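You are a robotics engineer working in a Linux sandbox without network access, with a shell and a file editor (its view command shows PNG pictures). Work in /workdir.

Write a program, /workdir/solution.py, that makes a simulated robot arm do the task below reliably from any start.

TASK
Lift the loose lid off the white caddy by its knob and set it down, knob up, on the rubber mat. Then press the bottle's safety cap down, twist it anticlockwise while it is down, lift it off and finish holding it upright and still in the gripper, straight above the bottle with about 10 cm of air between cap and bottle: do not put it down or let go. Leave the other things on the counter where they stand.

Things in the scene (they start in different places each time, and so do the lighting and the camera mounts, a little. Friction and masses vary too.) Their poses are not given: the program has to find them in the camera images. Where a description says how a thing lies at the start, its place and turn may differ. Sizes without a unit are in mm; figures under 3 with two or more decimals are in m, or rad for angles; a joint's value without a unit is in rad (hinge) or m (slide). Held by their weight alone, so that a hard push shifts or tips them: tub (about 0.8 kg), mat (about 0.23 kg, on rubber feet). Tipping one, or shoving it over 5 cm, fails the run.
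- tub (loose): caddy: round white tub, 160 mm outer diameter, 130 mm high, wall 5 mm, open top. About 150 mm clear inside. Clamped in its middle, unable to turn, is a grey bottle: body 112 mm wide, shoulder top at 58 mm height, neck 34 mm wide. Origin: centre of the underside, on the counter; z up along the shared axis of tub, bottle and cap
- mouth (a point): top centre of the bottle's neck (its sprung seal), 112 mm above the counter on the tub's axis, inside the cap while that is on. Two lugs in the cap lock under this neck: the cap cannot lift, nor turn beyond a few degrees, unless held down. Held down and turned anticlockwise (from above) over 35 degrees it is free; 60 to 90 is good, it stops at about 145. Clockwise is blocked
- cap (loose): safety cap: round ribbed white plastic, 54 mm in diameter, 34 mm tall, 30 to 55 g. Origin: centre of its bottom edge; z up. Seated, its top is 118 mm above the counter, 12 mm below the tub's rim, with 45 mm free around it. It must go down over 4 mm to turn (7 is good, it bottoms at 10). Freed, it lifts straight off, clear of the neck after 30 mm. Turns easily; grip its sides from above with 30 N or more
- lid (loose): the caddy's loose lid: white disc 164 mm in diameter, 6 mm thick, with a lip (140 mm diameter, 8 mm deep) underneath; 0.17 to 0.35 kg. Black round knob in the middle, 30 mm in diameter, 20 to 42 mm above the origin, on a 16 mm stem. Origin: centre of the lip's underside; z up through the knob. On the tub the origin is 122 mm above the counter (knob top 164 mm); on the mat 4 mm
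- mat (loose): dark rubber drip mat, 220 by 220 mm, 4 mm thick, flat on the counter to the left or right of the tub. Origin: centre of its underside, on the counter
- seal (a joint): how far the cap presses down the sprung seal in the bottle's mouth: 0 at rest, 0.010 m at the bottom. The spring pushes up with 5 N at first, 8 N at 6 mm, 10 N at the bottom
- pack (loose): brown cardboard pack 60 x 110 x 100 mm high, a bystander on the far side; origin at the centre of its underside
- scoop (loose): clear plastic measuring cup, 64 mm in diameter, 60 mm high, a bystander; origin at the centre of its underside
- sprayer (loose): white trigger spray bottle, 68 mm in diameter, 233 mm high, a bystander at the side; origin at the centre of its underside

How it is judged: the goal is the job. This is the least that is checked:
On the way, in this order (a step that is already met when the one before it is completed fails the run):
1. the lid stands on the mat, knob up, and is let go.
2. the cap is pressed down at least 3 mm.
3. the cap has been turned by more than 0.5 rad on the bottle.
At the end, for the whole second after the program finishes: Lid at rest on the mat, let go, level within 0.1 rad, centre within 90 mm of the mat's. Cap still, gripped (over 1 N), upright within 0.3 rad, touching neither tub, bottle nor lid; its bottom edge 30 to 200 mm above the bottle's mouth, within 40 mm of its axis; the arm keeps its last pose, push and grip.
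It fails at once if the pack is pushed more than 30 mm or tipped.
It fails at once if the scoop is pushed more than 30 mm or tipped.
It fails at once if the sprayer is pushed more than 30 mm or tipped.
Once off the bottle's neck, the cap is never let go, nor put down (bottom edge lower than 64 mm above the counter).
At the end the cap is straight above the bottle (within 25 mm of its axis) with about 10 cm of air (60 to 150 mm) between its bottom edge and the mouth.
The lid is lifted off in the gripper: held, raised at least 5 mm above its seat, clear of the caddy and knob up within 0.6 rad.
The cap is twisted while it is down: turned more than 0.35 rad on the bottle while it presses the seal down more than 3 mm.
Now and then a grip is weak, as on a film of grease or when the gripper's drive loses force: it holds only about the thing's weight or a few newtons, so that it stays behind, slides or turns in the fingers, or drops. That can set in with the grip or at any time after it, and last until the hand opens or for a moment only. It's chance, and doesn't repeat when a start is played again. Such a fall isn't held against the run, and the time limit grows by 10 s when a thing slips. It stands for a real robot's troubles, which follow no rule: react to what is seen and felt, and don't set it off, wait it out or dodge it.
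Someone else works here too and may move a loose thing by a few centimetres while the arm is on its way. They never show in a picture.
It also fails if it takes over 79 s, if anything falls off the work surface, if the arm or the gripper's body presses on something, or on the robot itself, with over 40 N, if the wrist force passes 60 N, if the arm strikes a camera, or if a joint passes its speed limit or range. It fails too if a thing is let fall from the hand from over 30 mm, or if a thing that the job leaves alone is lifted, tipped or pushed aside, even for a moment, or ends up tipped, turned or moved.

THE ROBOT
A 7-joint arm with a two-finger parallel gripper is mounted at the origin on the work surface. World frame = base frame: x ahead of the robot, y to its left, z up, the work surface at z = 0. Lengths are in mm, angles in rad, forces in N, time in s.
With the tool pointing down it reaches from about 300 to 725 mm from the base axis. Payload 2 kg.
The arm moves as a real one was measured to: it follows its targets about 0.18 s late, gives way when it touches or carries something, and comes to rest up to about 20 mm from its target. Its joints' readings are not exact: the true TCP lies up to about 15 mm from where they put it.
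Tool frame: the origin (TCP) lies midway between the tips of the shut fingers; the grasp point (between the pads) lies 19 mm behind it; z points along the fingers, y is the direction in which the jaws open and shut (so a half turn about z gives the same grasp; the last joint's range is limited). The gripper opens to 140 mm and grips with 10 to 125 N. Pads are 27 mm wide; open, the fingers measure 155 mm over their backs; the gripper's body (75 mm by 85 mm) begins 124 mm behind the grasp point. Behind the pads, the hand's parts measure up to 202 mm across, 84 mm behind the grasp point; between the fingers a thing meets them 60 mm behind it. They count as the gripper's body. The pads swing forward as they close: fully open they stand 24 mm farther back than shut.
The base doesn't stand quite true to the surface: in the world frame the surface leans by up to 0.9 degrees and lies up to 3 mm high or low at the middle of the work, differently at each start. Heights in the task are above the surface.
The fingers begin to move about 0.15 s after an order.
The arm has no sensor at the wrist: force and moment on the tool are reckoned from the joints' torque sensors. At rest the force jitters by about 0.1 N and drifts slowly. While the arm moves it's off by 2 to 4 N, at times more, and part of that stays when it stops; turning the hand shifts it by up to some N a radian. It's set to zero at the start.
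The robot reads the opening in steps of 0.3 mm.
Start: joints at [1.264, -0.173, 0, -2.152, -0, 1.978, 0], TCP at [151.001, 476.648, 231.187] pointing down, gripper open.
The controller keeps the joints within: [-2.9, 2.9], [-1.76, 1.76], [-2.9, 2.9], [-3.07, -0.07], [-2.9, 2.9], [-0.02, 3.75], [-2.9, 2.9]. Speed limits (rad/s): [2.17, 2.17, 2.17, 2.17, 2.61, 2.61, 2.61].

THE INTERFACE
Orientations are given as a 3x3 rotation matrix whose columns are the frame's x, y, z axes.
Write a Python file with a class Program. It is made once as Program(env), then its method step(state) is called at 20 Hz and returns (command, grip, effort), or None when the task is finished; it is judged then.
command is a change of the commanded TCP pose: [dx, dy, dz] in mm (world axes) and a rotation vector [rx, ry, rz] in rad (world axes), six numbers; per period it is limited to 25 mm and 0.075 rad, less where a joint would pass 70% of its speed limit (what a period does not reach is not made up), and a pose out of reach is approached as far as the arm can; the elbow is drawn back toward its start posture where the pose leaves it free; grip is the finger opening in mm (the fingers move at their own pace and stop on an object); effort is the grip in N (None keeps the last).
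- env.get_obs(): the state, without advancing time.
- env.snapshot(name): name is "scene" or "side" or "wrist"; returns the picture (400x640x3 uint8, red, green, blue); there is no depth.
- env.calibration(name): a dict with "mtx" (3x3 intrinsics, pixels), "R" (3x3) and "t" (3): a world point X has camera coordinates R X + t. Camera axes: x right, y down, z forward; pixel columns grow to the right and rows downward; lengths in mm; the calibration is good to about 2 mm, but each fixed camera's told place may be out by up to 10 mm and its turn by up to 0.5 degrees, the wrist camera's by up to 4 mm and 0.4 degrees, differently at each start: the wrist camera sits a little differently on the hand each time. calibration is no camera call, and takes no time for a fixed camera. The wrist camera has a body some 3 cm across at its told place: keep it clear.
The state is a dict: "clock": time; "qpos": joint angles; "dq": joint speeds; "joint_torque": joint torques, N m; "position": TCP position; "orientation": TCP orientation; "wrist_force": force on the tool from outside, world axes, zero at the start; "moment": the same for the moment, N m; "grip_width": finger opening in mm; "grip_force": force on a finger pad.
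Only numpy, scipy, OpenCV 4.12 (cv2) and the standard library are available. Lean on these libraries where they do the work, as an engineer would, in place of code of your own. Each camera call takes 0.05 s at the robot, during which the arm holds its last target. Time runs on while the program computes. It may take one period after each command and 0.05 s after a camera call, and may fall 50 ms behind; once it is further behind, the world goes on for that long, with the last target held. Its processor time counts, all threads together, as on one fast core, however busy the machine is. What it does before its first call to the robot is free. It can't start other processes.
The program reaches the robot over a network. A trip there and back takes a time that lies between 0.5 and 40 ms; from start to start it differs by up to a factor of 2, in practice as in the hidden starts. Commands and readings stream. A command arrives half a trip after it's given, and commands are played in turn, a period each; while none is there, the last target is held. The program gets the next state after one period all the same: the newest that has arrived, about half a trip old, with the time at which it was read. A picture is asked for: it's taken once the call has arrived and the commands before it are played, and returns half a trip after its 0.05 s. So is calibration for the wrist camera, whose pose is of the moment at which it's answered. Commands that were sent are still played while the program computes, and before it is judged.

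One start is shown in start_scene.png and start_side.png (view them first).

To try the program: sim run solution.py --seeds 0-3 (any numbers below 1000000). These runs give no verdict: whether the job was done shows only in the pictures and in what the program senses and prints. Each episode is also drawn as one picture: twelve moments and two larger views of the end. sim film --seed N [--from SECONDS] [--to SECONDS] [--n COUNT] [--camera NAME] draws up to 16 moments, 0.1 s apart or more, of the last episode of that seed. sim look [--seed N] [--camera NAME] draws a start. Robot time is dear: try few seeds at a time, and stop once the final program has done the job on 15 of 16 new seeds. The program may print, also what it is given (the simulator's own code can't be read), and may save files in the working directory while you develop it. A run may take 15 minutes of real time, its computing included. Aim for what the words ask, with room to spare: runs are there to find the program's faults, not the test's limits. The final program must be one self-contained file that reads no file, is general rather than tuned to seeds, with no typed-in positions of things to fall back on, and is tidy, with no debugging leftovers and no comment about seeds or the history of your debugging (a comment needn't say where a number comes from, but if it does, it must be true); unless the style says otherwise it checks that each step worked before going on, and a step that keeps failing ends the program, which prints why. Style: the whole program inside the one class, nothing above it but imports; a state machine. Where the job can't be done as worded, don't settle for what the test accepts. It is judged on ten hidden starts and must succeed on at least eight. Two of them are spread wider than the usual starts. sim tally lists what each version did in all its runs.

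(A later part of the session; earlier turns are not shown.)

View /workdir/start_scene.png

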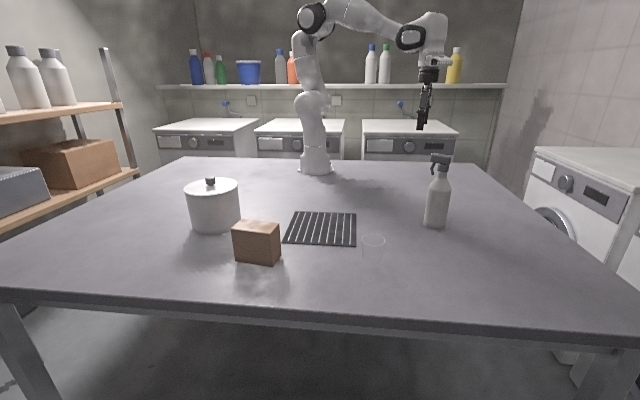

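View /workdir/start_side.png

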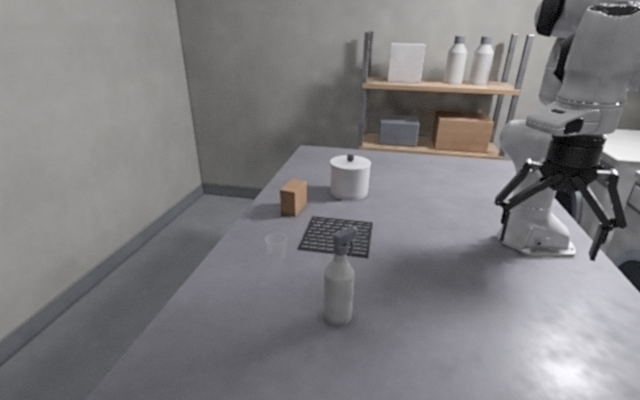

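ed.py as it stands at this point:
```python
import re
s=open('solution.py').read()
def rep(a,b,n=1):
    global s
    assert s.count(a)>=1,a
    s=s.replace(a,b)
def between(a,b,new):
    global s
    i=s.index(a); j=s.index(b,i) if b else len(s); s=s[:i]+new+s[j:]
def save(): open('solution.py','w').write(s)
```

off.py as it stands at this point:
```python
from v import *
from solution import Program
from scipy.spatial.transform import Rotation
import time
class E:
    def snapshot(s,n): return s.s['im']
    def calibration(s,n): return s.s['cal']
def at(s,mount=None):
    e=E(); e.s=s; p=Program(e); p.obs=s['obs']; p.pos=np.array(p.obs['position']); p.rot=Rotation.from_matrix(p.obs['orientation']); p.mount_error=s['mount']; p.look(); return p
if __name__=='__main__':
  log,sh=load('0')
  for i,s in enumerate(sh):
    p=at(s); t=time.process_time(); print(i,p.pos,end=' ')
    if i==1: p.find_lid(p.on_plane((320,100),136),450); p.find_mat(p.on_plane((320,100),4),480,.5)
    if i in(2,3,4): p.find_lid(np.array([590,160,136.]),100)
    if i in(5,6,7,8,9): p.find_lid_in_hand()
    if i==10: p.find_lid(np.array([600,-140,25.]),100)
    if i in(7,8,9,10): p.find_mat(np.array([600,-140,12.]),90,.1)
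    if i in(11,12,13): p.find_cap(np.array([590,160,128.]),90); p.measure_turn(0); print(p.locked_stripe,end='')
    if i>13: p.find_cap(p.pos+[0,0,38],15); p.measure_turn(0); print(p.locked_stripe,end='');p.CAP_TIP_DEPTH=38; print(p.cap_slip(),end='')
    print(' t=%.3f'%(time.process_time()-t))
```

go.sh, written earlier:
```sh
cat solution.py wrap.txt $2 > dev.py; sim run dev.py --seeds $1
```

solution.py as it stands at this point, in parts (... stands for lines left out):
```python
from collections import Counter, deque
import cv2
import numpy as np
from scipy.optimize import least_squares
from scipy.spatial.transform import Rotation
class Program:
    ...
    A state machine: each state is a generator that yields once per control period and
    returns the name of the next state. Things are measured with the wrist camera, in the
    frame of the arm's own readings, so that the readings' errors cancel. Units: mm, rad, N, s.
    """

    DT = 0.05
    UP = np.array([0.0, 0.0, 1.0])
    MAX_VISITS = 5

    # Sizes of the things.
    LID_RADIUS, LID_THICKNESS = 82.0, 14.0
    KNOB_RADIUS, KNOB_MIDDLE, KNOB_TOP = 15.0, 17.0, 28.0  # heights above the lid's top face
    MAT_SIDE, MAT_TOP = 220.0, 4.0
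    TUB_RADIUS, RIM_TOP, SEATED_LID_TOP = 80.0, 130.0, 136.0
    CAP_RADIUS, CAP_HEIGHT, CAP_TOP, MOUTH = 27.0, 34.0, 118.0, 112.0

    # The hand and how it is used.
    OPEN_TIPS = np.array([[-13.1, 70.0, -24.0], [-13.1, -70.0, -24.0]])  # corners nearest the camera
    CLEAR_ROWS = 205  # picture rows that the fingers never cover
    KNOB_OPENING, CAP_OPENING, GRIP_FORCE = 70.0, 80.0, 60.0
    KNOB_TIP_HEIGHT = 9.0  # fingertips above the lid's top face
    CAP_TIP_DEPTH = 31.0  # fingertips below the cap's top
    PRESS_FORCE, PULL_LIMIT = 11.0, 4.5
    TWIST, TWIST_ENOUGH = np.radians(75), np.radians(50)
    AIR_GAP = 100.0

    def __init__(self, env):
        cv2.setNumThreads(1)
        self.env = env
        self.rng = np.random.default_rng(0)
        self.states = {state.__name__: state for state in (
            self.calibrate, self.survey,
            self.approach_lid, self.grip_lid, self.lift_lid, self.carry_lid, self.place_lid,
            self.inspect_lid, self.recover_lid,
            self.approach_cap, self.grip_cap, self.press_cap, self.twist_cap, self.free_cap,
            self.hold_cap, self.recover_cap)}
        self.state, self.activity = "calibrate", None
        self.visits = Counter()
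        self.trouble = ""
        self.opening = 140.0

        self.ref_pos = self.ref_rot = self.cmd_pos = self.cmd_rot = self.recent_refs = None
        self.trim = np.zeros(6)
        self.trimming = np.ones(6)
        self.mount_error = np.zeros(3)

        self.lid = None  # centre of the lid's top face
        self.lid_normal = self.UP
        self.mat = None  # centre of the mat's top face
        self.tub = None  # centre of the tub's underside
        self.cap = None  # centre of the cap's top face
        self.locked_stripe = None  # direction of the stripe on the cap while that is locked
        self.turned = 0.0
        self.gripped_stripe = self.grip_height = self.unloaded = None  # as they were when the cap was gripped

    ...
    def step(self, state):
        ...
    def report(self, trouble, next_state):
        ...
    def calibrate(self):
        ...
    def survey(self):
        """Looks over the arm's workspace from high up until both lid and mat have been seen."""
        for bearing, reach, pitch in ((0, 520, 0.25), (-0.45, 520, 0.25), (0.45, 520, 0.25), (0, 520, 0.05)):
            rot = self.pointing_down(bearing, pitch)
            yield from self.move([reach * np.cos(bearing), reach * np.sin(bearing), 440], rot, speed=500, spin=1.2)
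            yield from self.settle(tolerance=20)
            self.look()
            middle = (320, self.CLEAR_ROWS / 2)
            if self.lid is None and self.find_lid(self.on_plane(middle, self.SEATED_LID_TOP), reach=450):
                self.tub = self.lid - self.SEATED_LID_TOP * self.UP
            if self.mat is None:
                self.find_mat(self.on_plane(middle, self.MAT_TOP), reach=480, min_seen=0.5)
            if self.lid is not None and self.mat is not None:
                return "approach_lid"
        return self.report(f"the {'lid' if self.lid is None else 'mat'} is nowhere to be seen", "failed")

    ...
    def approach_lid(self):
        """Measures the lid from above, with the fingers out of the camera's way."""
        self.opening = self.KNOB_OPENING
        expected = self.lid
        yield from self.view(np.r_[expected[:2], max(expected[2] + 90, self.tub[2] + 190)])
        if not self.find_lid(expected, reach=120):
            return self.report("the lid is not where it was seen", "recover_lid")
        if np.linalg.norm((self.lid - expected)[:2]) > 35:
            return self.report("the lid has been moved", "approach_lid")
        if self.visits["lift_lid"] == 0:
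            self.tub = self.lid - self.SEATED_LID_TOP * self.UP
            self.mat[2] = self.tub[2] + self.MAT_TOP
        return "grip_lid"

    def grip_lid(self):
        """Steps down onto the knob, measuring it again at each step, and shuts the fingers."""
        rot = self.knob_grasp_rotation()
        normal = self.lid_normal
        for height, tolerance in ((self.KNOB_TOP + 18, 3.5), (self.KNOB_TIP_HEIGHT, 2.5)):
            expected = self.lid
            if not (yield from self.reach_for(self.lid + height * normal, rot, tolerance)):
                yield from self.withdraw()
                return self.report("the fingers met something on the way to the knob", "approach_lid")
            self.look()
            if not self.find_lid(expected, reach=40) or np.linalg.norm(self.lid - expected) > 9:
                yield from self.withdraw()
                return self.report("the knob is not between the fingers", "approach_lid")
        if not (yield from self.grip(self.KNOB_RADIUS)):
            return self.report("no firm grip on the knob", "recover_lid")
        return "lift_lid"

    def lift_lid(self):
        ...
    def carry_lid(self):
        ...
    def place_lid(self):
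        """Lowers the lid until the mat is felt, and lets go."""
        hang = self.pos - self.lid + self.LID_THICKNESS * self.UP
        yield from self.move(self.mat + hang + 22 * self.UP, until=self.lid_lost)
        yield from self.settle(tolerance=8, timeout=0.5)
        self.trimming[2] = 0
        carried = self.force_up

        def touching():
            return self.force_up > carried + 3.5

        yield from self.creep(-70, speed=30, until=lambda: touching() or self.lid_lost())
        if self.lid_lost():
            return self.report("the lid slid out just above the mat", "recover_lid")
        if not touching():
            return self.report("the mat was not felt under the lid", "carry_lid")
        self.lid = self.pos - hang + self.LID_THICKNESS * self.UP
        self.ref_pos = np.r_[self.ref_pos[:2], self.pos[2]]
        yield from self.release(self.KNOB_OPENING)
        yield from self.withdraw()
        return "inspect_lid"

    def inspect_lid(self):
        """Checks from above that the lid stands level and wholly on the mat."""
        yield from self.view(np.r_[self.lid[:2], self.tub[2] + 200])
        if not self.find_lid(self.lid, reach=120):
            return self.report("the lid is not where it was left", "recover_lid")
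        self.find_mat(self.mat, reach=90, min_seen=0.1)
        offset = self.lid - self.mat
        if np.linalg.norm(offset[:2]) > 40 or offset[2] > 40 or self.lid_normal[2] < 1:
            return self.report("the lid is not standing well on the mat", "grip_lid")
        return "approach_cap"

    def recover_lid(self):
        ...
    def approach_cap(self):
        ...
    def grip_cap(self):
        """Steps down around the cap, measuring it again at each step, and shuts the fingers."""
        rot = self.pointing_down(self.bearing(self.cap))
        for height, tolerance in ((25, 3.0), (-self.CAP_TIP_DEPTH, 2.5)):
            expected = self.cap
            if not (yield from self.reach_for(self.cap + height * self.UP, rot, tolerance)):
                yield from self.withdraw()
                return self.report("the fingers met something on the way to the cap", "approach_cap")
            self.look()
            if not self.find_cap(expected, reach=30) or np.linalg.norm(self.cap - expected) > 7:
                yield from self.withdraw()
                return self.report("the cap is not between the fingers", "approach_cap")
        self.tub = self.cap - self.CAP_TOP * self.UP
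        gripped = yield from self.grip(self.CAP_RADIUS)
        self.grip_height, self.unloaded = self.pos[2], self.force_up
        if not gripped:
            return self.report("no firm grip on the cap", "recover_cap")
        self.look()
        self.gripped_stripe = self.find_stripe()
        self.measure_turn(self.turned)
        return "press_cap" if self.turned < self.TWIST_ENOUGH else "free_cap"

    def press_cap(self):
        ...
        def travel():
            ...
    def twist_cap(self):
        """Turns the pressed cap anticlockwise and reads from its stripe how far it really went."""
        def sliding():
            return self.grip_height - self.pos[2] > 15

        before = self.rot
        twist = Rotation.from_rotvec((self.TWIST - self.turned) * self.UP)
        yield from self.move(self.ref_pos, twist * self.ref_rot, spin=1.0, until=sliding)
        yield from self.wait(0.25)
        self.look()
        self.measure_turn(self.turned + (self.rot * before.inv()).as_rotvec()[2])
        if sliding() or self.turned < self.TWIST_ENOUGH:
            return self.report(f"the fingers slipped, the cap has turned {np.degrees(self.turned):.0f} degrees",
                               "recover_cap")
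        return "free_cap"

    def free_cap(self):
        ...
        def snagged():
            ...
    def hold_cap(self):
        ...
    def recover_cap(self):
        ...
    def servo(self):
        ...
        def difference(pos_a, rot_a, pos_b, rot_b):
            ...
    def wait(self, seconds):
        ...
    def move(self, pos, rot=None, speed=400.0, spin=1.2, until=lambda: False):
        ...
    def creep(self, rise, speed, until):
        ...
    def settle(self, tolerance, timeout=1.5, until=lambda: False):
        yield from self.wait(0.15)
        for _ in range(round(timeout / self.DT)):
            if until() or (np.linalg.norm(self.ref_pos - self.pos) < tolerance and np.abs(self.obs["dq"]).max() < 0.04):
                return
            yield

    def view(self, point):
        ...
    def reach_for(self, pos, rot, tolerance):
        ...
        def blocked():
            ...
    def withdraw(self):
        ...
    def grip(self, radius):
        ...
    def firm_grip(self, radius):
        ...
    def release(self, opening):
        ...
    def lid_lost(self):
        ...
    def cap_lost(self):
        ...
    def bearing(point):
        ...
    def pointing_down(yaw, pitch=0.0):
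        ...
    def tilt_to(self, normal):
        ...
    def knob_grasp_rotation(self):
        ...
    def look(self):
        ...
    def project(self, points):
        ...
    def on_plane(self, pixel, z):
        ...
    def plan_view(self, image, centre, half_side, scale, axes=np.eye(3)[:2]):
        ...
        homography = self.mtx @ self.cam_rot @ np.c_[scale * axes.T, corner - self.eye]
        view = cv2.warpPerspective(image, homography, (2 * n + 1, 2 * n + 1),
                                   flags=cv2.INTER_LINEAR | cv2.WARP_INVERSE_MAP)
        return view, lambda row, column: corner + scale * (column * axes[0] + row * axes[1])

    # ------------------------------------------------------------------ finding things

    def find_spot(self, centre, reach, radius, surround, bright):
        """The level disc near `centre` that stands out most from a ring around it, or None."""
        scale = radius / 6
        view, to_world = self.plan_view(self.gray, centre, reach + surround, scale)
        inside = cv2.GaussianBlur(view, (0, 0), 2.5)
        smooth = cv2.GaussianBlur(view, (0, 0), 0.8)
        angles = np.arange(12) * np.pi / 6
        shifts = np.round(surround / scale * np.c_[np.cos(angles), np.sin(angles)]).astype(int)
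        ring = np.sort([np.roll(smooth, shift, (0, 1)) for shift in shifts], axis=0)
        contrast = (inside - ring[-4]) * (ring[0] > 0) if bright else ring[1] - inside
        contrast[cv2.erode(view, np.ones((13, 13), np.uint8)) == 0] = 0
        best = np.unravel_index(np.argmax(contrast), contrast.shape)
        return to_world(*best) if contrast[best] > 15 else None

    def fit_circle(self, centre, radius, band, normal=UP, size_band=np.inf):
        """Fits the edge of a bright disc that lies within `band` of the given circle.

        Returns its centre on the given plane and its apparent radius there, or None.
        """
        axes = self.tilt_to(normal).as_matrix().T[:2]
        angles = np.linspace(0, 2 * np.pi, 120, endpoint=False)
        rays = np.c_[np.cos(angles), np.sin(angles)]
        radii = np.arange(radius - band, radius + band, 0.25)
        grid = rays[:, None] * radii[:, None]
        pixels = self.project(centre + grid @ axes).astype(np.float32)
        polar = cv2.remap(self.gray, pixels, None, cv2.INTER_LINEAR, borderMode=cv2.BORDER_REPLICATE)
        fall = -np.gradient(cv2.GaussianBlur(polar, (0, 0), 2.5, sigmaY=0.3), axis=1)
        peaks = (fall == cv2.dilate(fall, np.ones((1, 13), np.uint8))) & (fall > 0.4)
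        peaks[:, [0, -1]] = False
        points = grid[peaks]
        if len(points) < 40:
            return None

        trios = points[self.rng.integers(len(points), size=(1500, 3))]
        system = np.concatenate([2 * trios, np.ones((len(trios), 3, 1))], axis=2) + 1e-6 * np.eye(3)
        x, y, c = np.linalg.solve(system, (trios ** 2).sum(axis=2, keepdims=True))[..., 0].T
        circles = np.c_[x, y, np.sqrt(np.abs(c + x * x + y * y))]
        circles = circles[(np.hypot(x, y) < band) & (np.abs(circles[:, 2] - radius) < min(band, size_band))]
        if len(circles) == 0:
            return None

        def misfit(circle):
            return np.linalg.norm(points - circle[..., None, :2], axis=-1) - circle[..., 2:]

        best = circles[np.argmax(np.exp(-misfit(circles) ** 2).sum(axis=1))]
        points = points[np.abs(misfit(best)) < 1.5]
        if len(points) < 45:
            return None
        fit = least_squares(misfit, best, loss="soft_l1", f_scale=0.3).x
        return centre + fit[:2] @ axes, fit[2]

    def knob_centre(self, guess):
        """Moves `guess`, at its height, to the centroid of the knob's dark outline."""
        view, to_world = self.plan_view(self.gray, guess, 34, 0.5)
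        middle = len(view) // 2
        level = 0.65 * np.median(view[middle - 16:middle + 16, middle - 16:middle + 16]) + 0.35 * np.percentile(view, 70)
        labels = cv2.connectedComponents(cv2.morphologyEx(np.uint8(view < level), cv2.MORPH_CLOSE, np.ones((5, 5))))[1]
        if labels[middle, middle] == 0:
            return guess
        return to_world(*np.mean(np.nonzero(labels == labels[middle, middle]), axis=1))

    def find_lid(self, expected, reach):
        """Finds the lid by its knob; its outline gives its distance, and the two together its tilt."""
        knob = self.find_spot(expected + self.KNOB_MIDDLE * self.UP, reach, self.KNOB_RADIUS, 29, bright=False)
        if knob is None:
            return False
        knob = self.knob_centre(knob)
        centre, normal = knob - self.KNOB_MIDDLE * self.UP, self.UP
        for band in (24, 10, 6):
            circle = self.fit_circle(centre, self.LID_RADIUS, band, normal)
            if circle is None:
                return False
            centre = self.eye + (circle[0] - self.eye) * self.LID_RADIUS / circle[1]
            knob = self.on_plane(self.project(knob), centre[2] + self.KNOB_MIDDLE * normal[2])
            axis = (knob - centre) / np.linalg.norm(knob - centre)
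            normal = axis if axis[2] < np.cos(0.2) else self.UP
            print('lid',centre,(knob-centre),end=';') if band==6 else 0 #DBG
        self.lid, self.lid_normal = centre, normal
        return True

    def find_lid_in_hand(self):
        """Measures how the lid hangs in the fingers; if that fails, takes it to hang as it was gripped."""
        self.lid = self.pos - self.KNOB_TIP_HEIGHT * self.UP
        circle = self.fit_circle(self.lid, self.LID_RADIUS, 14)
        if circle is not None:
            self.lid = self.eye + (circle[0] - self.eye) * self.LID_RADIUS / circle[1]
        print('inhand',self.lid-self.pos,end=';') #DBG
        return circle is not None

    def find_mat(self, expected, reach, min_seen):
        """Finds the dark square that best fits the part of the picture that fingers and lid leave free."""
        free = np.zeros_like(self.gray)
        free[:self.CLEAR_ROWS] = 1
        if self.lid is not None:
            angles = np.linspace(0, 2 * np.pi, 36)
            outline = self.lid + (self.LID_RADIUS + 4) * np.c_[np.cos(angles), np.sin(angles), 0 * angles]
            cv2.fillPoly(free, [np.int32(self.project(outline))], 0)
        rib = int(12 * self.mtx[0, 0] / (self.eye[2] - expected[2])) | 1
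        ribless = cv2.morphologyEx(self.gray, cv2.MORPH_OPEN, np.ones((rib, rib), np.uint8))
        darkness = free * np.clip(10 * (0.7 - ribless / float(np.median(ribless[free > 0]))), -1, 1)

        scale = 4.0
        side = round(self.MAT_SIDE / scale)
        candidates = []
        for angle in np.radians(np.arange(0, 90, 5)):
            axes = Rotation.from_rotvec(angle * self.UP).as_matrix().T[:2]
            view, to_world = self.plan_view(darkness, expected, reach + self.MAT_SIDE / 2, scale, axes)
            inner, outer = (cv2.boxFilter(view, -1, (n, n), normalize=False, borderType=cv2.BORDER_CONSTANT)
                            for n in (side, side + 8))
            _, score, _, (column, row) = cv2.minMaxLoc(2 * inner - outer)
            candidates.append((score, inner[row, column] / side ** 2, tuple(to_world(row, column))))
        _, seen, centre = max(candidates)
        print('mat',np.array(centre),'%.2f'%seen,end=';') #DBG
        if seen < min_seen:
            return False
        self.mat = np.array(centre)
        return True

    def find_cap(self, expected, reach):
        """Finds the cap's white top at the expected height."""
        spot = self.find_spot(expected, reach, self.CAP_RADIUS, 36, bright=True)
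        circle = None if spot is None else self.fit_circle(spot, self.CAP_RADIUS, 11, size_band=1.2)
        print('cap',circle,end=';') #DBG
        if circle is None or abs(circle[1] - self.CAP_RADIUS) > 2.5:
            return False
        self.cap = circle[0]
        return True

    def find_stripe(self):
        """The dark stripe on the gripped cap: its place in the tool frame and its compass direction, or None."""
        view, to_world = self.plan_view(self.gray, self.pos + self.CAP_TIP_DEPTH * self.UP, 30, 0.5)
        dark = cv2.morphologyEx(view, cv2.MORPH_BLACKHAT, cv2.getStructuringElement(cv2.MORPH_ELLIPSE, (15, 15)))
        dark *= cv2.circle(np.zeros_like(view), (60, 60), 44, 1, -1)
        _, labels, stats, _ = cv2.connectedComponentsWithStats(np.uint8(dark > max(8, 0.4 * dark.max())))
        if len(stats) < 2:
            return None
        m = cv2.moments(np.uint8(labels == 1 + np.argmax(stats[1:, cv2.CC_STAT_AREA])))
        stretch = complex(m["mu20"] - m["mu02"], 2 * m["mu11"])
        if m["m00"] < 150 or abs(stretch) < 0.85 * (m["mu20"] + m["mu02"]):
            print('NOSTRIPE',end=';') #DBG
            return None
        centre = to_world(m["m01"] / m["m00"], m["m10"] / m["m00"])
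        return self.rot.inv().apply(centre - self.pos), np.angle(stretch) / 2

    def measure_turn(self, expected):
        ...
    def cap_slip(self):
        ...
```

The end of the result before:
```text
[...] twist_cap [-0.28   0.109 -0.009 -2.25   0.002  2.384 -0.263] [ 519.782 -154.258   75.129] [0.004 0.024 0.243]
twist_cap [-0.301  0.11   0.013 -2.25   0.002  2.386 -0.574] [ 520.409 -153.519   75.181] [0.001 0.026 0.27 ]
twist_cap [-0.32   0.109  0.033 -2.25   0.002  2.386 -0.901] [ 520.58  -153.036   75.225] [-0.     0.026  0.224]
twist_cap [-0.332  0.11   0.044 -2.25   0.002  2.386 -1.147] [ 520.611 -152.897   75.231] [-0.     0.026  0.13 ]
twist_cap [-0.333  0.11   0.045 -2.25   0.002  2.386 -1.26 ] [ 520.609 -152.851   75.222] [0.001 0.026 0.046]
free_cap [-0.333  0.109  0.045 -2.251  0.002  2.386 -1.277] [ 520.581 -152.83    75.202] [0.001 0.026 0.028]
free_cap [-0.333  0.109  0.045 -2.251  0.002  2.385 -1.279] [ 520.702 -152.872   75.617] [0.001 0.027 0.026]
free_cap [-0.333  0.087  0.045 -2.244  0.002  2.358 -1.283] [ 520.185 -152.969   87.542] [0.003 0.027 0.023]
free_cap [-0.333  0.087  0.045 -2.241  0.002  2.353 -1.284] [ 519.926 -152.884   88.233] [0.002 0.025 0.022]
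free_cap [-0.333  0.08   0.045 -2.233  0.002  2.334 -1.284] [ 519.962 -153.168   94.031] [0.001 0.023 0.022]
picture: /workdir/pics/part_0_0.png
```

```bash
cd /workdir; python3 - <<'E'
from ed import *
between("    def find_spot(self","    def find_lid_in_hand",'''    def find_spots(self, centre, reach, radius, surround, bright):
        """Up to three level discs near `centre` that stand out from a ring around them, best first."""
        scale = radius / 6
        view, to_world = self.plan_view(self.gray, centre, reach + surround, scale)
        inside = cv2.GaussianBlur(view, (0, 0), 2.5)
        smooth = cv2.GaussianBlur(view, (0, 0), 0.8)
        angles = np.arange(12) * np.pi / 6
        shifts = np.round(surround / scale * np.c_[np.cos(angles), np.sin(angles)]).astype(int)
        ring = np.sort([np.roll(smooth, shift, (0, 1)) for shift in shifts], axis=0)
        contrast = inside - ring[8] if bright else (ring[1] + ring[3]) / 2 - inside
        in_picture = cv2.erode(view, np.ones((2 * shifts.max(),) * 2, np.uint8), borderValue=0) > 0
        peaks = np.argwhere(in_picture & (contrast > 10) & (contrast == cv2.dilate(contrast, np.ones((13, 13)))))
        return [to_world(*peak) for peak in sorted(peaks, key=lambda peak: -contrast[tuple(peak)])[:3]]

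    def fit_circle(self, centre, radius, band, size_band, normal=UP, bright=True):
        """Fits the edge of a disc that lies within `band` of the given circle, by RANSAC and least squares.

        Returns its centre on the given plane and its apparent radius there, or None.
        """
        axes = self.tilt_to(normal).as_matrix().T[:2]
        angles = np.linspace(0, 2 * np.pi, 120, endpoint=False)
        grid = np.c_[np.cos(angles), np.sin(angles)][:, None] * np.arange(radius - band, radius + band, 0.25)[:, None]
        pixels = self.project(centre + grid @ axes).astype(np.float32)
        polar = cv2.remap(self.gray, pixels, None, cv2.INTER_LINEAR, borderMode=cv2.BORDER_REPLICATE)
        edge = np.gradient(cv2.GaussianBlur(polar, (0, 0), 2.5, sigmaY=0.3), axis=1) * (-1 if bright else 1)
        peaks = (edge == cv2.dilate(edge, np.ones((1, 13)))) & (edge > 0.7)
        peaks[:, [0, -1]] = False
        points, weights = grid[peaks], np.minimum(edge[peaks], 3.0)
        if len(points) < self.MIN_EDGE_POINTS:
            return None

        trios = points[self.rng.choice(len(points), size=(1000, 3), p=weights / weights.sum())]
        system = np.concatenate([2 * trios, np.ones((len(trios), 3, 1))], axis=2) + 1e-6 * np.eye(3)
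        x, y, c = np.linalg.solve(system, (trios ** 2).sum(axis=2, keepdims=True))[..., 0].T
        circles = np.c_[x, y, np.sqrt(np.abs(c + x * x + y * y))]
        circles = circles[(np.hypot(x, y) < band) & (np.abs(circles[:, 2] - radius) < size_band)]
        if len(circles) == 0:
            return None

        def misfit(circle):
            return np.linalg.norm(points - circle[..., None, :2], axis=-1) - circle[..., 2:]

        best = circles[np.argmax(np.exp(-misfit(circles) ** 2) @ weights)]
        points = points[np.abs(misfit(best)) < 1.3]
        self.nin=len(points) #DBG
        if len(points) < self.MIN_EDGE_POINTS:
            return None
        fit = least_squares(misfit, best, loss="soft_l1", f_scale=0.3).x
        return centre + fit[:2] @ axes, fit[2]

    def fit_lid(self, guess, band, normal=UP):
        """The centre of the lid's top face, its distance taken from its apparent size, or None."""
        circle = self.fit_circle(guess, self.LID_RADIUS, band, band, normal)
        return None if circle is None else self.eye + (circle[0] - self.eye) * self.LID_RADIUS / circle[1]

    def find_lid(self, expected, reach):
        """Finds a dark knob within the lid's outline; the knob's offset from the centre gives the tilt."""
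        for knob in self.find_spots(expected + self.KNOB_MIDDLE * self.UP, reach, self.KNOB_RADIUS, 29, bright=False):
            outline = self.fit_circle(knob, self.KNOB_RADIUS + 1, 9, 5, bright=False)
            knob = knob if outline is None else outline[0]
            centre, normal = knob - self.KNOB_MIDDLE * self.UP, self.UP
            for band in (24, 10, 6):
                centre = self.fit_lid(centre, band, normal)
                if centre is None:
                    break
                knob = self.on_plane(self.project(knob), centre[2] + self.KNOB_MIDDLE * normal[2])
                axis = (knob - centre) / np.linalg.norm(knob - centre)
                normal = axis if axis[2] < np.cos(0.2) else self.UP
            if centre is not None and normal[2] > np.cos(0.7):
                print('lid',centre,(knob-centre),self.nin,end=';') #DBG
                self.lid, self.lid_normal = centre, normal
                return True
        return False

''')
between("    def find_lid_in_hand","    def find_mat",'''    def find_lid_in_hand(self):
        """Measures how the lid hangs in the fingers; if that fails, takes it to hang as it was gripped."""
        as_gripped = self.pos - self.KNOB_TIP_HEIGHT * self.UP
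        seen = self.fit_lid(as_gripped, 14)
        self.lid = as_gripped if seen is None else seen
        print('inhand',self.lid-self.pos,self.nin,end=';') #DBG
        return seen is not None

''')
between("    def find_cap(self","    def find_stripe",'''    def find_cap(self, expected, reach):
        """Finds the cap's white top at the expected height."""
        for spot in self.find_spots(expected, reach, self.CAP_RADIUS, 36, bright=True):
            circle = self.fit_circle(spot, self.CAP_RADIUS, 11, 1.2)
            if circle is not None:
                print('cap',circle[0],'%.1f'%circle[1],self.nin,end=';') #DBG
                self.cap = circle[0]
                return True
        return False

''')
rep("    MAX_VISITS = 5\n","    MAX_VISITS = 5  # a state entered more often than this ends the program\n    MIN_EDGE_POINTS = 45  # of 120 rays round a circle\n")
rep("""            expected = self.lid
            if not (yield from self.reach_for(self.lid + height""","""            if not (yield from self.reach_for(self.lid + height""")
rep("""            if not self.find_lid(expected, reach=40) or np.linalg.norm(self.lid - expected) > 9:
                yield from self.withdraw()
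                return self.report("the knob is not between the fingers", "approach_lid")
""","""            seen = self.fit_lid(self.lid, 14, normal)
            print('trk',seen,self.nin,end=';') #DBG
            if seen is None or np.linalg.norm(seen - self.lid) > 9:
                yield from self.withdraw()
                return self.report("the knob is not between the fingers", "approach_lid")
            self.lid = seen
""")
rep("(self.KNOB_TOP + 18, 3.5)","(self.KNOB_TOP + 18, 5.0)")
rep("(25, 3.0)","(25, 5.0)")
rep("offset[2] > 40 or self.lid_normal[2] < 1:","offset[2] > self.LID_THICKNESS + 20:")
rep("stands level and wholly on","stands wholly on")
rep("""        gripped = yield from self.grip(self.CAP_RADIUS)
        self.grip_height, self.unloaded = self.pos[2], self.force_up
""","""        self.unloaded = self.force_up
        gripped = yield from self.grip(self.CAP_RADIUS)
        self.grip_height = self.pos[2]
""")
rep("""            if until() or (np.linalg.norm(self.ref_pos - self.pos) < tolerance and np.abs(self.obs["dq"]).max() < 0.04):
""","""            error = (self.ref_pos - self.pos) * [1, 1, 0.5]
            if until() or (np.linalg.norm(error) < tolerance and np.abs(self.obs["dq"]).max() < 0.04):
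""")
rep("""        yield from self.move(self.ref_pos, twist * self.ref_rot, spin=1.0, until=sliding)
""","""        self.trimming[:] = 1, 1, 0, 1, 1, 0
        yield from self.move(self.ref_pos, twist * self.ref_rot, spin=1.0, until=sliding)
        self.trimming[:] = 0
""")
rep("PRESS_FORCE, PULL_LIMIT = 11.0, 4.5","PRESS_FORCE, PULL_LIMIT = 10.0, 4.5")
save()
E
cat > off2.py <<'E'
from off import *
for f in sys.argv[1:]:
  log,sh=load(f)
  for i,s in enumerate(sh):
    p=at(s); print(i,s['state'],end=' ')
    if s['state']=='survey': p.find_lid(p.on_plane((320,100),136),450); p.find_mat(p.on_plane((320,100),4),480,.5)
    if s['state'] in('approach_lid','inspect_lid','grip_lid'): p.find_lid(s['lid'],120); print(p.fit_lid(s['lid'],14),p.nin,end='')
    if s['state'] in('grip_cap',): p.find_cap(s['cap'],30)
    print()
E
python3 off2.py 2276 2349; sh go.sh 1,4,5,6
```

```text
0 calibrate 
1 survey mat [595.3 264.8   4. ] 0.98;
2 approach_lid lid [ 556.2 -184.1  140.2] [ 0.8  0.  17. ] 115;[ 556.1 -184.1  140.2] 115
3 grip_lid lid [ 557.8 -182.5  141.7] [ 2.4 -0.6 17. ] 102;[ 557.8 -182.5  141.7] 104
4 grip_lid lid [ 556.8 -180.9  142.2] [ 2.5 -0.9 17. ] 99;[ 556.8 -181.   142.1] 97
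5 approach_lid lid [ 556.7 -182.2  141.3] [-1.9 -1.5 17. ] 91;None 25
6 approach_lid lid [ 557.3 -182.7  140.3] [ 1.  -0.2 17. ] 115;[ 557.3 -182.8  140.3] 114
7 grip_lid lid [ 557.6 -182.6  141.8] [ 2.4 -0.7 17. ] 104;[ 557.7 -182.6  141.8] 106
8 approach_lid lid [ 556.9 -183.4  140.1] [ 0.6  0.  17. ] 116;[ 556.9 -183.4  140. ] 117
9 grip_lid lid [ 557.9 -182.5  141.5] [ 2.4 -0.6 17. ] 107;[ 557.9 -182.5  141.5] 105
10 approach_lid lid [ 556.9 -183.5  139.9] [ 0.7  0.  17. ] 116;[ 556.9 -183.5  140. ] 116
11 grip_lid lid [ 557.9 -182.5  141.5] [ 2.4 -0.6 17. ] 107;[ 558.  -182.5  141.6] 105
0 calibrate 
1 survey mat [ 611.8 -135.9    4. ] 0.97;
2 approach_lid lid [568.7 191.6 139.1] [-0.1 -0.  17. ] 118;[568.7 191.6 139.1] 117
3 grip_lid lid [569.8 192.7 140.8] [ 1.8  0.  17. ] 105;[569.7 192.7 140.8] 108
4 grip_lid lid [568.1 193.  141.6] [ 2.   0.1 17. ] 100;[568.1 193.  141.6] 103
5 recover_lid 
6 approach_lid lid [568.9 191.  140.4] [ 0.3 -0.3 17. ] 115;[568.9 191.  140.3] 115
7 grip_lid lid [569.  192.1 141.4] [ 1.7  0.1 17. ] 103;[569.  192.  141.4] 102
8 grip_lid lid [567.5 192.4 141.7] [ 1.9  0.  17. ] 97;[567.5 192.4 141.7] 97
9 lift_lid 
10 carry_lid 
11 inspect_lid lid [ 626.5 -142.4   19.6] [-0.1 -0.2 17. ] 120;[ 626.5 -142.4   19.5] 120
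12 approach_cap 
13 grip_cap cap [568.5 193.5 122.3] 27.1 107;
14 grip_cap cap [567.7 194.7 122.3] 27.2 109;
15 grip_cap cap [568.3 193.8 122.3] 27.4 107;
16 twist_cap 
17 free_cap 
seed 1: ran (15.58 s, 0.16 s of it while the program computed)
  peaks (forces smoothed over 0.04 s; joint_speed as a share of its limit): {'wrist_N': 1.5, 'joint_speed': 0.29}
  printed:
    /workdir/d/run_1799216352617.pkl
    0.0 calibrate | 1.3 survey | mat [595.6 265.1   4. ] 0.98;14.2 s: the lid is nowhere to be seen
    Gave up: the lid is nowhere to be seen.
    14.2 failed | 
seed 4: ran (15.56 s, 0.13 s of it while the program computed)
  peaks (forces smoothed over 0.04 s; joint_speed as a share of its limit): {'wrist_N': 1.44, 'joint_speed': 0.29}
  printed:
    /workdir/d/run_1799216352644.pkl
    0.0 calibrate | 1.3 survey | mat [ 556.5 -286.4    4. ] 1.00;14.1 s: the lid is nowhere to be seen
    Gave up: the lid is nowhere to be seen.
    14.1 failed | 
seed 5: ran (41.12 s, 0.07 s of it while the program computed)
  peaks (forces smoothed over 0.04 s; joint_speed as a share of its limit): {'wrist_N': 12.89, 'joint_speed': 0.37}
  printed:
    /workdir/d/run_1799216352638.pkl
    0.0 calibrate | 1.3 survey | mat [551.1 152.6   4. ] 0.99;lid [ 439.4 -292.7  136. ] [ 1.1 -2.9 17. ] 117;8.4 approach_lid | lid [ 439.  -291.1  133. ] [ 0.1 -0.6 17. ] 116;10.1 grip_lid | trk [ 438.5 -289.6  134.1] 103;trk [ 439.  -288.4  134.2] 94;13.5 lift_lid | inhand [ 1.2 -1.  -7.2] 89;14.8 carry_lid | inhand [ 1.8 -0.3 -7.2] 91;mat [540.  158.6   1. ] 0.23;19.7 place_lid | 23.1 inspect_lid | lid [542.8 154.9  21.9] [-0.2 -0.5 17. ] 120;mat [544.  157.9   1. ] 0.33;24.4 approach_cap | cap [ 437.5 -290.2  115. ] 27.0 120;28.4 grip_cap | cap [ 438.5 -289.5  115. ] 27.1 108;cap [ 438.8 -287.8  115. ] 27.1 110;turned 0 exp 0 [  5.    0.1 -31. ];31.6 press_cap | 33.0 twist_cap | turned 74 exp 74 [  5.    0.1 -31. ];35.8 free_cap | slip 0.4;37.7 hold_cap | Job done.
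    39.8 done | 
seed 6: ran (48.99 s, 0.07 s of it while the program computed)
  peaks (forces smoothed over 0.04 s; joint_speed as a share of its limit): {'wrist_N': 14.14, 'joint_speed': 0.37}
  printed:
    /workdir/d/run_1799216352662.pkl
    0.0 calibrate | 1.3 survey | mat [ 574.7 -178.5    4. ] 1.00;lid [517.4 171.5 146.2] [ 3.1  0.  17. ] 115;12.2 approach_lid | lid [514.8 174.  142.8] [ 0.3  0.5 17. ] 118;14.0 grip_lid | trk [513.4 175.  143.9] 103;trk [513.  175.8 144.2] 101;17.6 lift_lid | inhand [ 0.1 -0.7 -8.8] 95;18.9 carry_lid | inhand [ 0.6 -0.3 -8.7] 94;mat [ 567.4 -169.8   10.8] 0.24;22.9 place_lid | 26.4 inspect_lid | lid [ 567.5 -175.4   24.3] [ 0.6  0.4 17. ] 120;mat [ 567.  -173.8   10.8] 0.32;27.6 approach_cap | cap [513.4 173.9 124.8] 27.0 114;29.7 grip_cap | cap [511.7 175.5 124.8] 27.1 116;cap [511.  176.9 124.8] 27.1 114;33.4 s: no firm grip on the cap
    33.4 recover_cap | 34.9 approach_cap | cap [513.2 173.  124.8] 27.0 120;36.1 grip_cap | cap [513.1 174.6 124.8] 27.1 115;cap [511.9 175.9 124.8] 27.1 116;turned 0 exp 0 [  4.    2.7 -31. ];39.3 press_cap | 40.9 twist_cap | turned 74 exp 74 [  4.2   2.7 -31. ];43.6 free_cap | slip -0.1;45.6 hold_cap | Job done.
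    47.7 done | 
seed 1 drawn, picture: /workdir/pics/film_22_1.png
seed 4 drawn, picture: /workdir/pics/film_22_4.png
seed 5 drawn, picture: /workdir/pics/film_22_5.png
seed 6 drawn, picture: /workdir/pics/film_22_6.png
4 run
```

```bash
cd /workdir; cat > off3.py <<'E'
from off import *
ims=[]
for f in sorted(glob.glob('d/run_*')):
  log,sh=pickle.load(open(f,'rb'))
  for i,s in enumerate(sh):
    if s['state']!='survey': continue
    p=at(s); im=s['im'].copy()
    for j,k in enumerate(p.find_spots(p.on_plane((320,100),136)+[0,0,17],450,15,29,False)):
      cv2.putText(im,str(j),tuple(p.project(k).astype(int)),0,.7,(255,0,0),2)
    print(p.find_lid(p.on_plane((320,100),136),450)); ims.append(im)
sheet(ims[:20])
E
python3 off3.py
```

View /workdir/a.png

```text
False
lid [ 519.4 -157.3  139.3] [ 1.  -2.9 17. ] 117;True
False
False
False
False
False
False
False
lid [ 439.4 -292.7  136. ] [ 1.2 -2.9 17. ] 117;True
False
False
False
False
False
False
lid [517.4 171.5 146.3] [ 3.1  0.  17. ] 115;True
```

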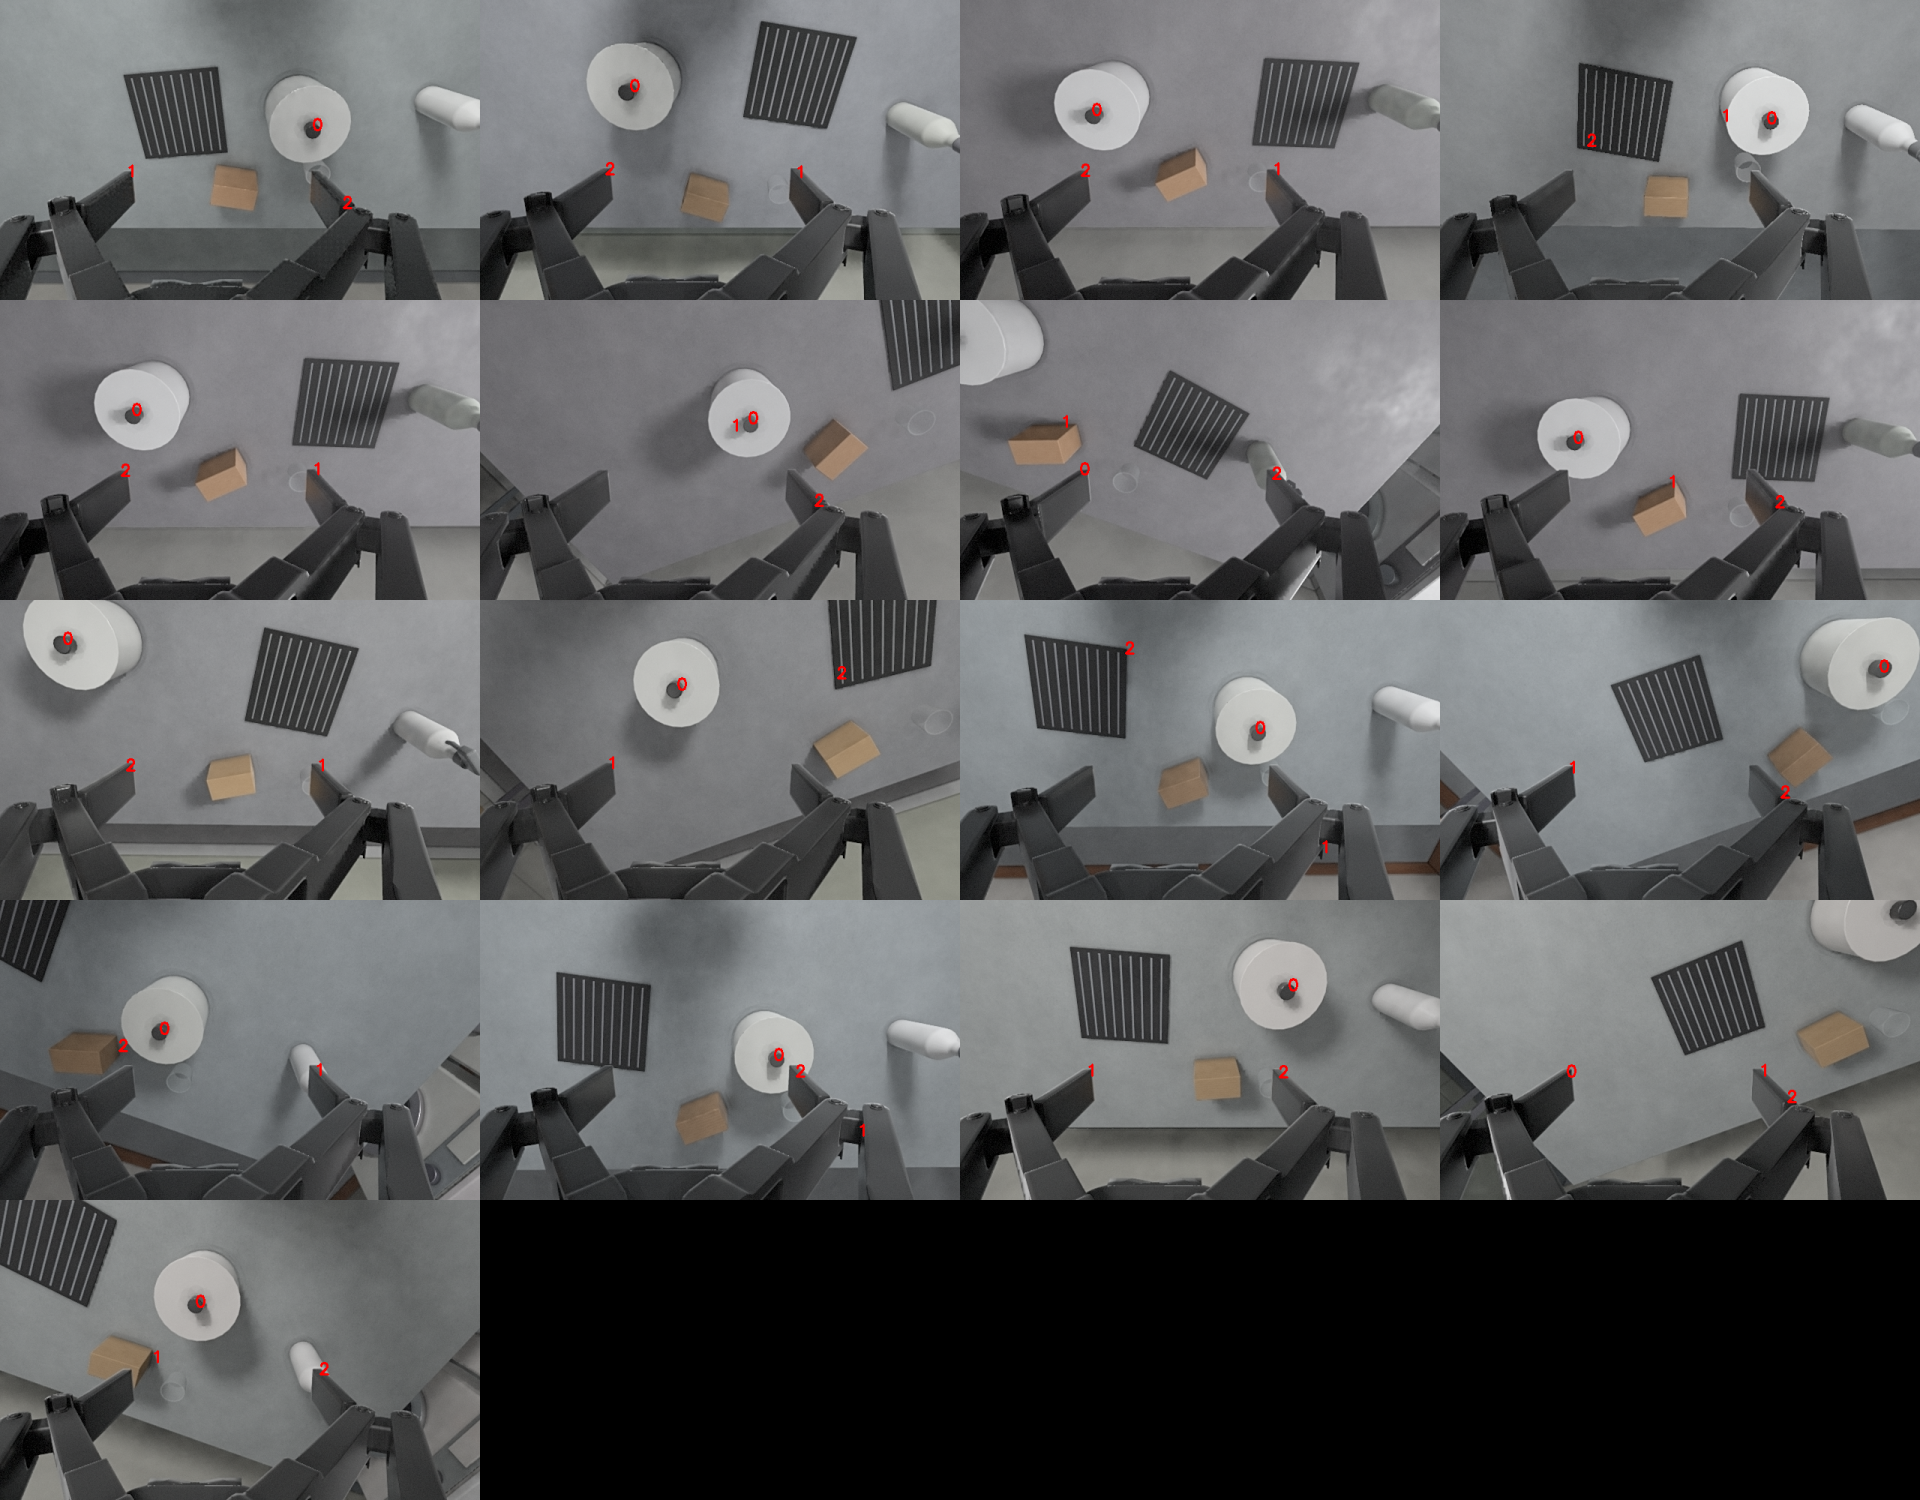

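```bash
cd /workdir; python3 - <<'E'
from ed import *
between("    def find_lid(self","    def find_lid_in_hand",'''    def knob_centre(self, guess):
        """Moves `guess`, at its height, to the centroid of the dark patch around it."""
        view, to_world = self.plan_view(self.gray, guess, 25, 0.5)
        level = 0.72 * np.median(view[35:66, 35:66]) + 0.28 * np.percentile(view, 85)
        _, _, stats, centroids = cv2.connectedComponentsWithStats(np.uint8(view <= level))
        column, row = centroids[1 + np.argmax(stats[1:, cv2.CC_STAT_AREA])]
        return to_world(row, column)

    def find_lid(self, expected, reach):
        """Finds a dark knob within the lid's outline.

        Once lifted, the lid may have fallen askew: the knob's offset from the centre gives the tilt.
        """
        for knob in self.find_spots(expected + self.KNOB_MIDDLE * self.UP, reach, self.KNOB_RADIUS, 29, bright=False):
            knob = self.knob_centre(knob)
            centre, normal = knob - self.KNOB_MIDDLE * self.UP, self.UP
            for band in (24, 14, 8):
                centre = self.fit_lid(centre, band, normal)
                if centre is None:
                    break
                knob = self.on_plane(self.project(knob), centre[2] + self.KNOB_MIDDLE * normal[2])
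                axis = (knob - centre) / np.linalg.norm(knob - centre)
                normal = axis if self.visits["lift_lid"] and axis[2] < np.cos(0.2) else self.UP
            if centre is not None and axis[2] > np.cos(0.7):
                print('lid',centre,(knob-centre),self.nin,end=';') #DBG
                self.lid, self.lid_normal = centre, normal
                return True
        return False

''')
rep(", normal=UP, bright=True):",", normal=UP):")
rep("edge = np.gradient(cv2.GaussianBlur(polar, (0, 0), 2.5, sigmaY=0.3), axis=1) * (-1 if bright else 1)","edge = -np.gradient(cv2.GaussianBlur(polar, (0, 0), 2.5, sigmaY=0.3), axis=1)")
rep("Fits the edge of a disc","Fits the edge of a bright disc")
save()
E
python3 off3.py; python3 off2.py 2276 2638 | grep lid
```

```text
lid [592.5 151.6 142.2] [ 0.6  0.9 17. ] 110;True
lid [ 519.4 -157.3  139.2] [-0.  -0.4 17. ] 115;True
lid [ 559.8 -184.   147.9] [ 0.5 -1.5 17. ] 117;True
lid [573.6 184.9 141.9] [ 1.4  0.6 17. ] 118;True
lid [ 559.8 -184.   147.9] [ 0.5 -1.5 17. ] 117;True
lid [ 558.  -189.4  142.3] [ 0.9 -0.6 17. ] 118;True
False
lid [ 558.  -186.2  147.6] [ 0.5 -1.8 17. ] 110;True
lid [ 441.3 -289.9  134.2] [-0.4 -1.6 17. ] 89;True
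lid [ 439.4 -292.7  135.9] [ 0.9 -2.1 17. ] 117;True
lid [600.6 125.2 142.9] [ 1.8  0.7 17. ] 112;True
lid [600.  123.6 131.9] [ 1.2  1.5 17. ] 103;True
lid [599.7 129.4 149.2] [ 1.5 -0.1 17. ] 100;True
lid [599.9 123.1 140.5] [ 2.  1. 17.] 93;True
lid [518.  167.2 141.2] [ 1.7  2.7 17. ] 113;True
False
lid [517.3 171.5 146.3] [ 1.9  1.  17. ] 115;True
1 survey lid [ 559.8 -184.   147.9] [ 0.5 -1.5 17. ] 117;mat [595.3 264.8   4. ] 0.97;
2 approach_lid lid [ 556.2 -184.1  140.2] [ 0.9 -0.5 17. ] 115;[ 556.1 -184.1  140.2] 115
3 grip_lid lid [ 557.8 -182.5  141.7] [ 2.1 -1.8 17. ] 102;[ 557.8 -182.5  141.7] 104
4 grip_lid lid [ 556.8 -180.9  142.2] [ 3.1 -0.7 17. ] 99;[ 556.8 -181.   142.2] 97
5 approach_lid lid [ 556.7 -182.2  141.3] [-0.9 -1.4 17. ] 91;None 19
6 approach_lid lid [ 557.3 -182.7  140.3] [ 1.1 -0.7 17. ] 115;[ 557.3 -182.8  140.3] 114
7 grip_lid lid [ 557.7 -182.6  141.7] [ 2.2 -1.7 17. ] 104;[ 557.7 -182.6  141.8] 106
8 approach_lid lid [ 556.9 -183.4  140.1] [ 0.8 -0.5 17. ] 116;[ 556.9 -183.4  140. ] 117
9 grip_lid lid [ 557.9 -182.5  141.5] [ 2.2 -1.8 17. ] 107;[ 557.9 -182.5  141.5] 105
10 approach_lid lid [ 556.9 -183.5  139.9] [ 0.8 -0.5 17. ] 116;[ 556.9 -183.5  140. ] 116
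11 grip_lid lid [ 557.9 -182.5  141.6] [ 2.2 -1.6 17. ] 105;[ 558.  -182.5  141.6] 105
1 survey lid [ 441.3 -289.9  134.2] [-0.4 -1.6 17. ] 89;mat [550.7 151.9   4. ] 0.99;
2 survey lid [ 439.4 -292.7  135.9] [ 0.9 -2.1 17. ] 117;mat [547.5 141.1   4. ] 0.75;
3 approach_lid lid [ 439.  -291.1  133. ] [ 0.5 -1.  17. ] 116;[ 439.  -291.1  133. ] 115
4 grip_lid lid [ 438.5 -289.6  134.1] [ 1.7 -1.8 17. ] 102;[ 438.5 -289.6  134.1] 103
5 grip_lid lid [ 439.  -288.4  134.2] [ 2. -2. 17.] 101;[ 439.  -288.4  134.2] 93
6 lift_lid 
7 carry_lid 
8 inspect_lid lid [542.8 154.9  21.9] [ 0.3 -0.9 17. ] 120;[542.8 154.8  21.8] 120
```

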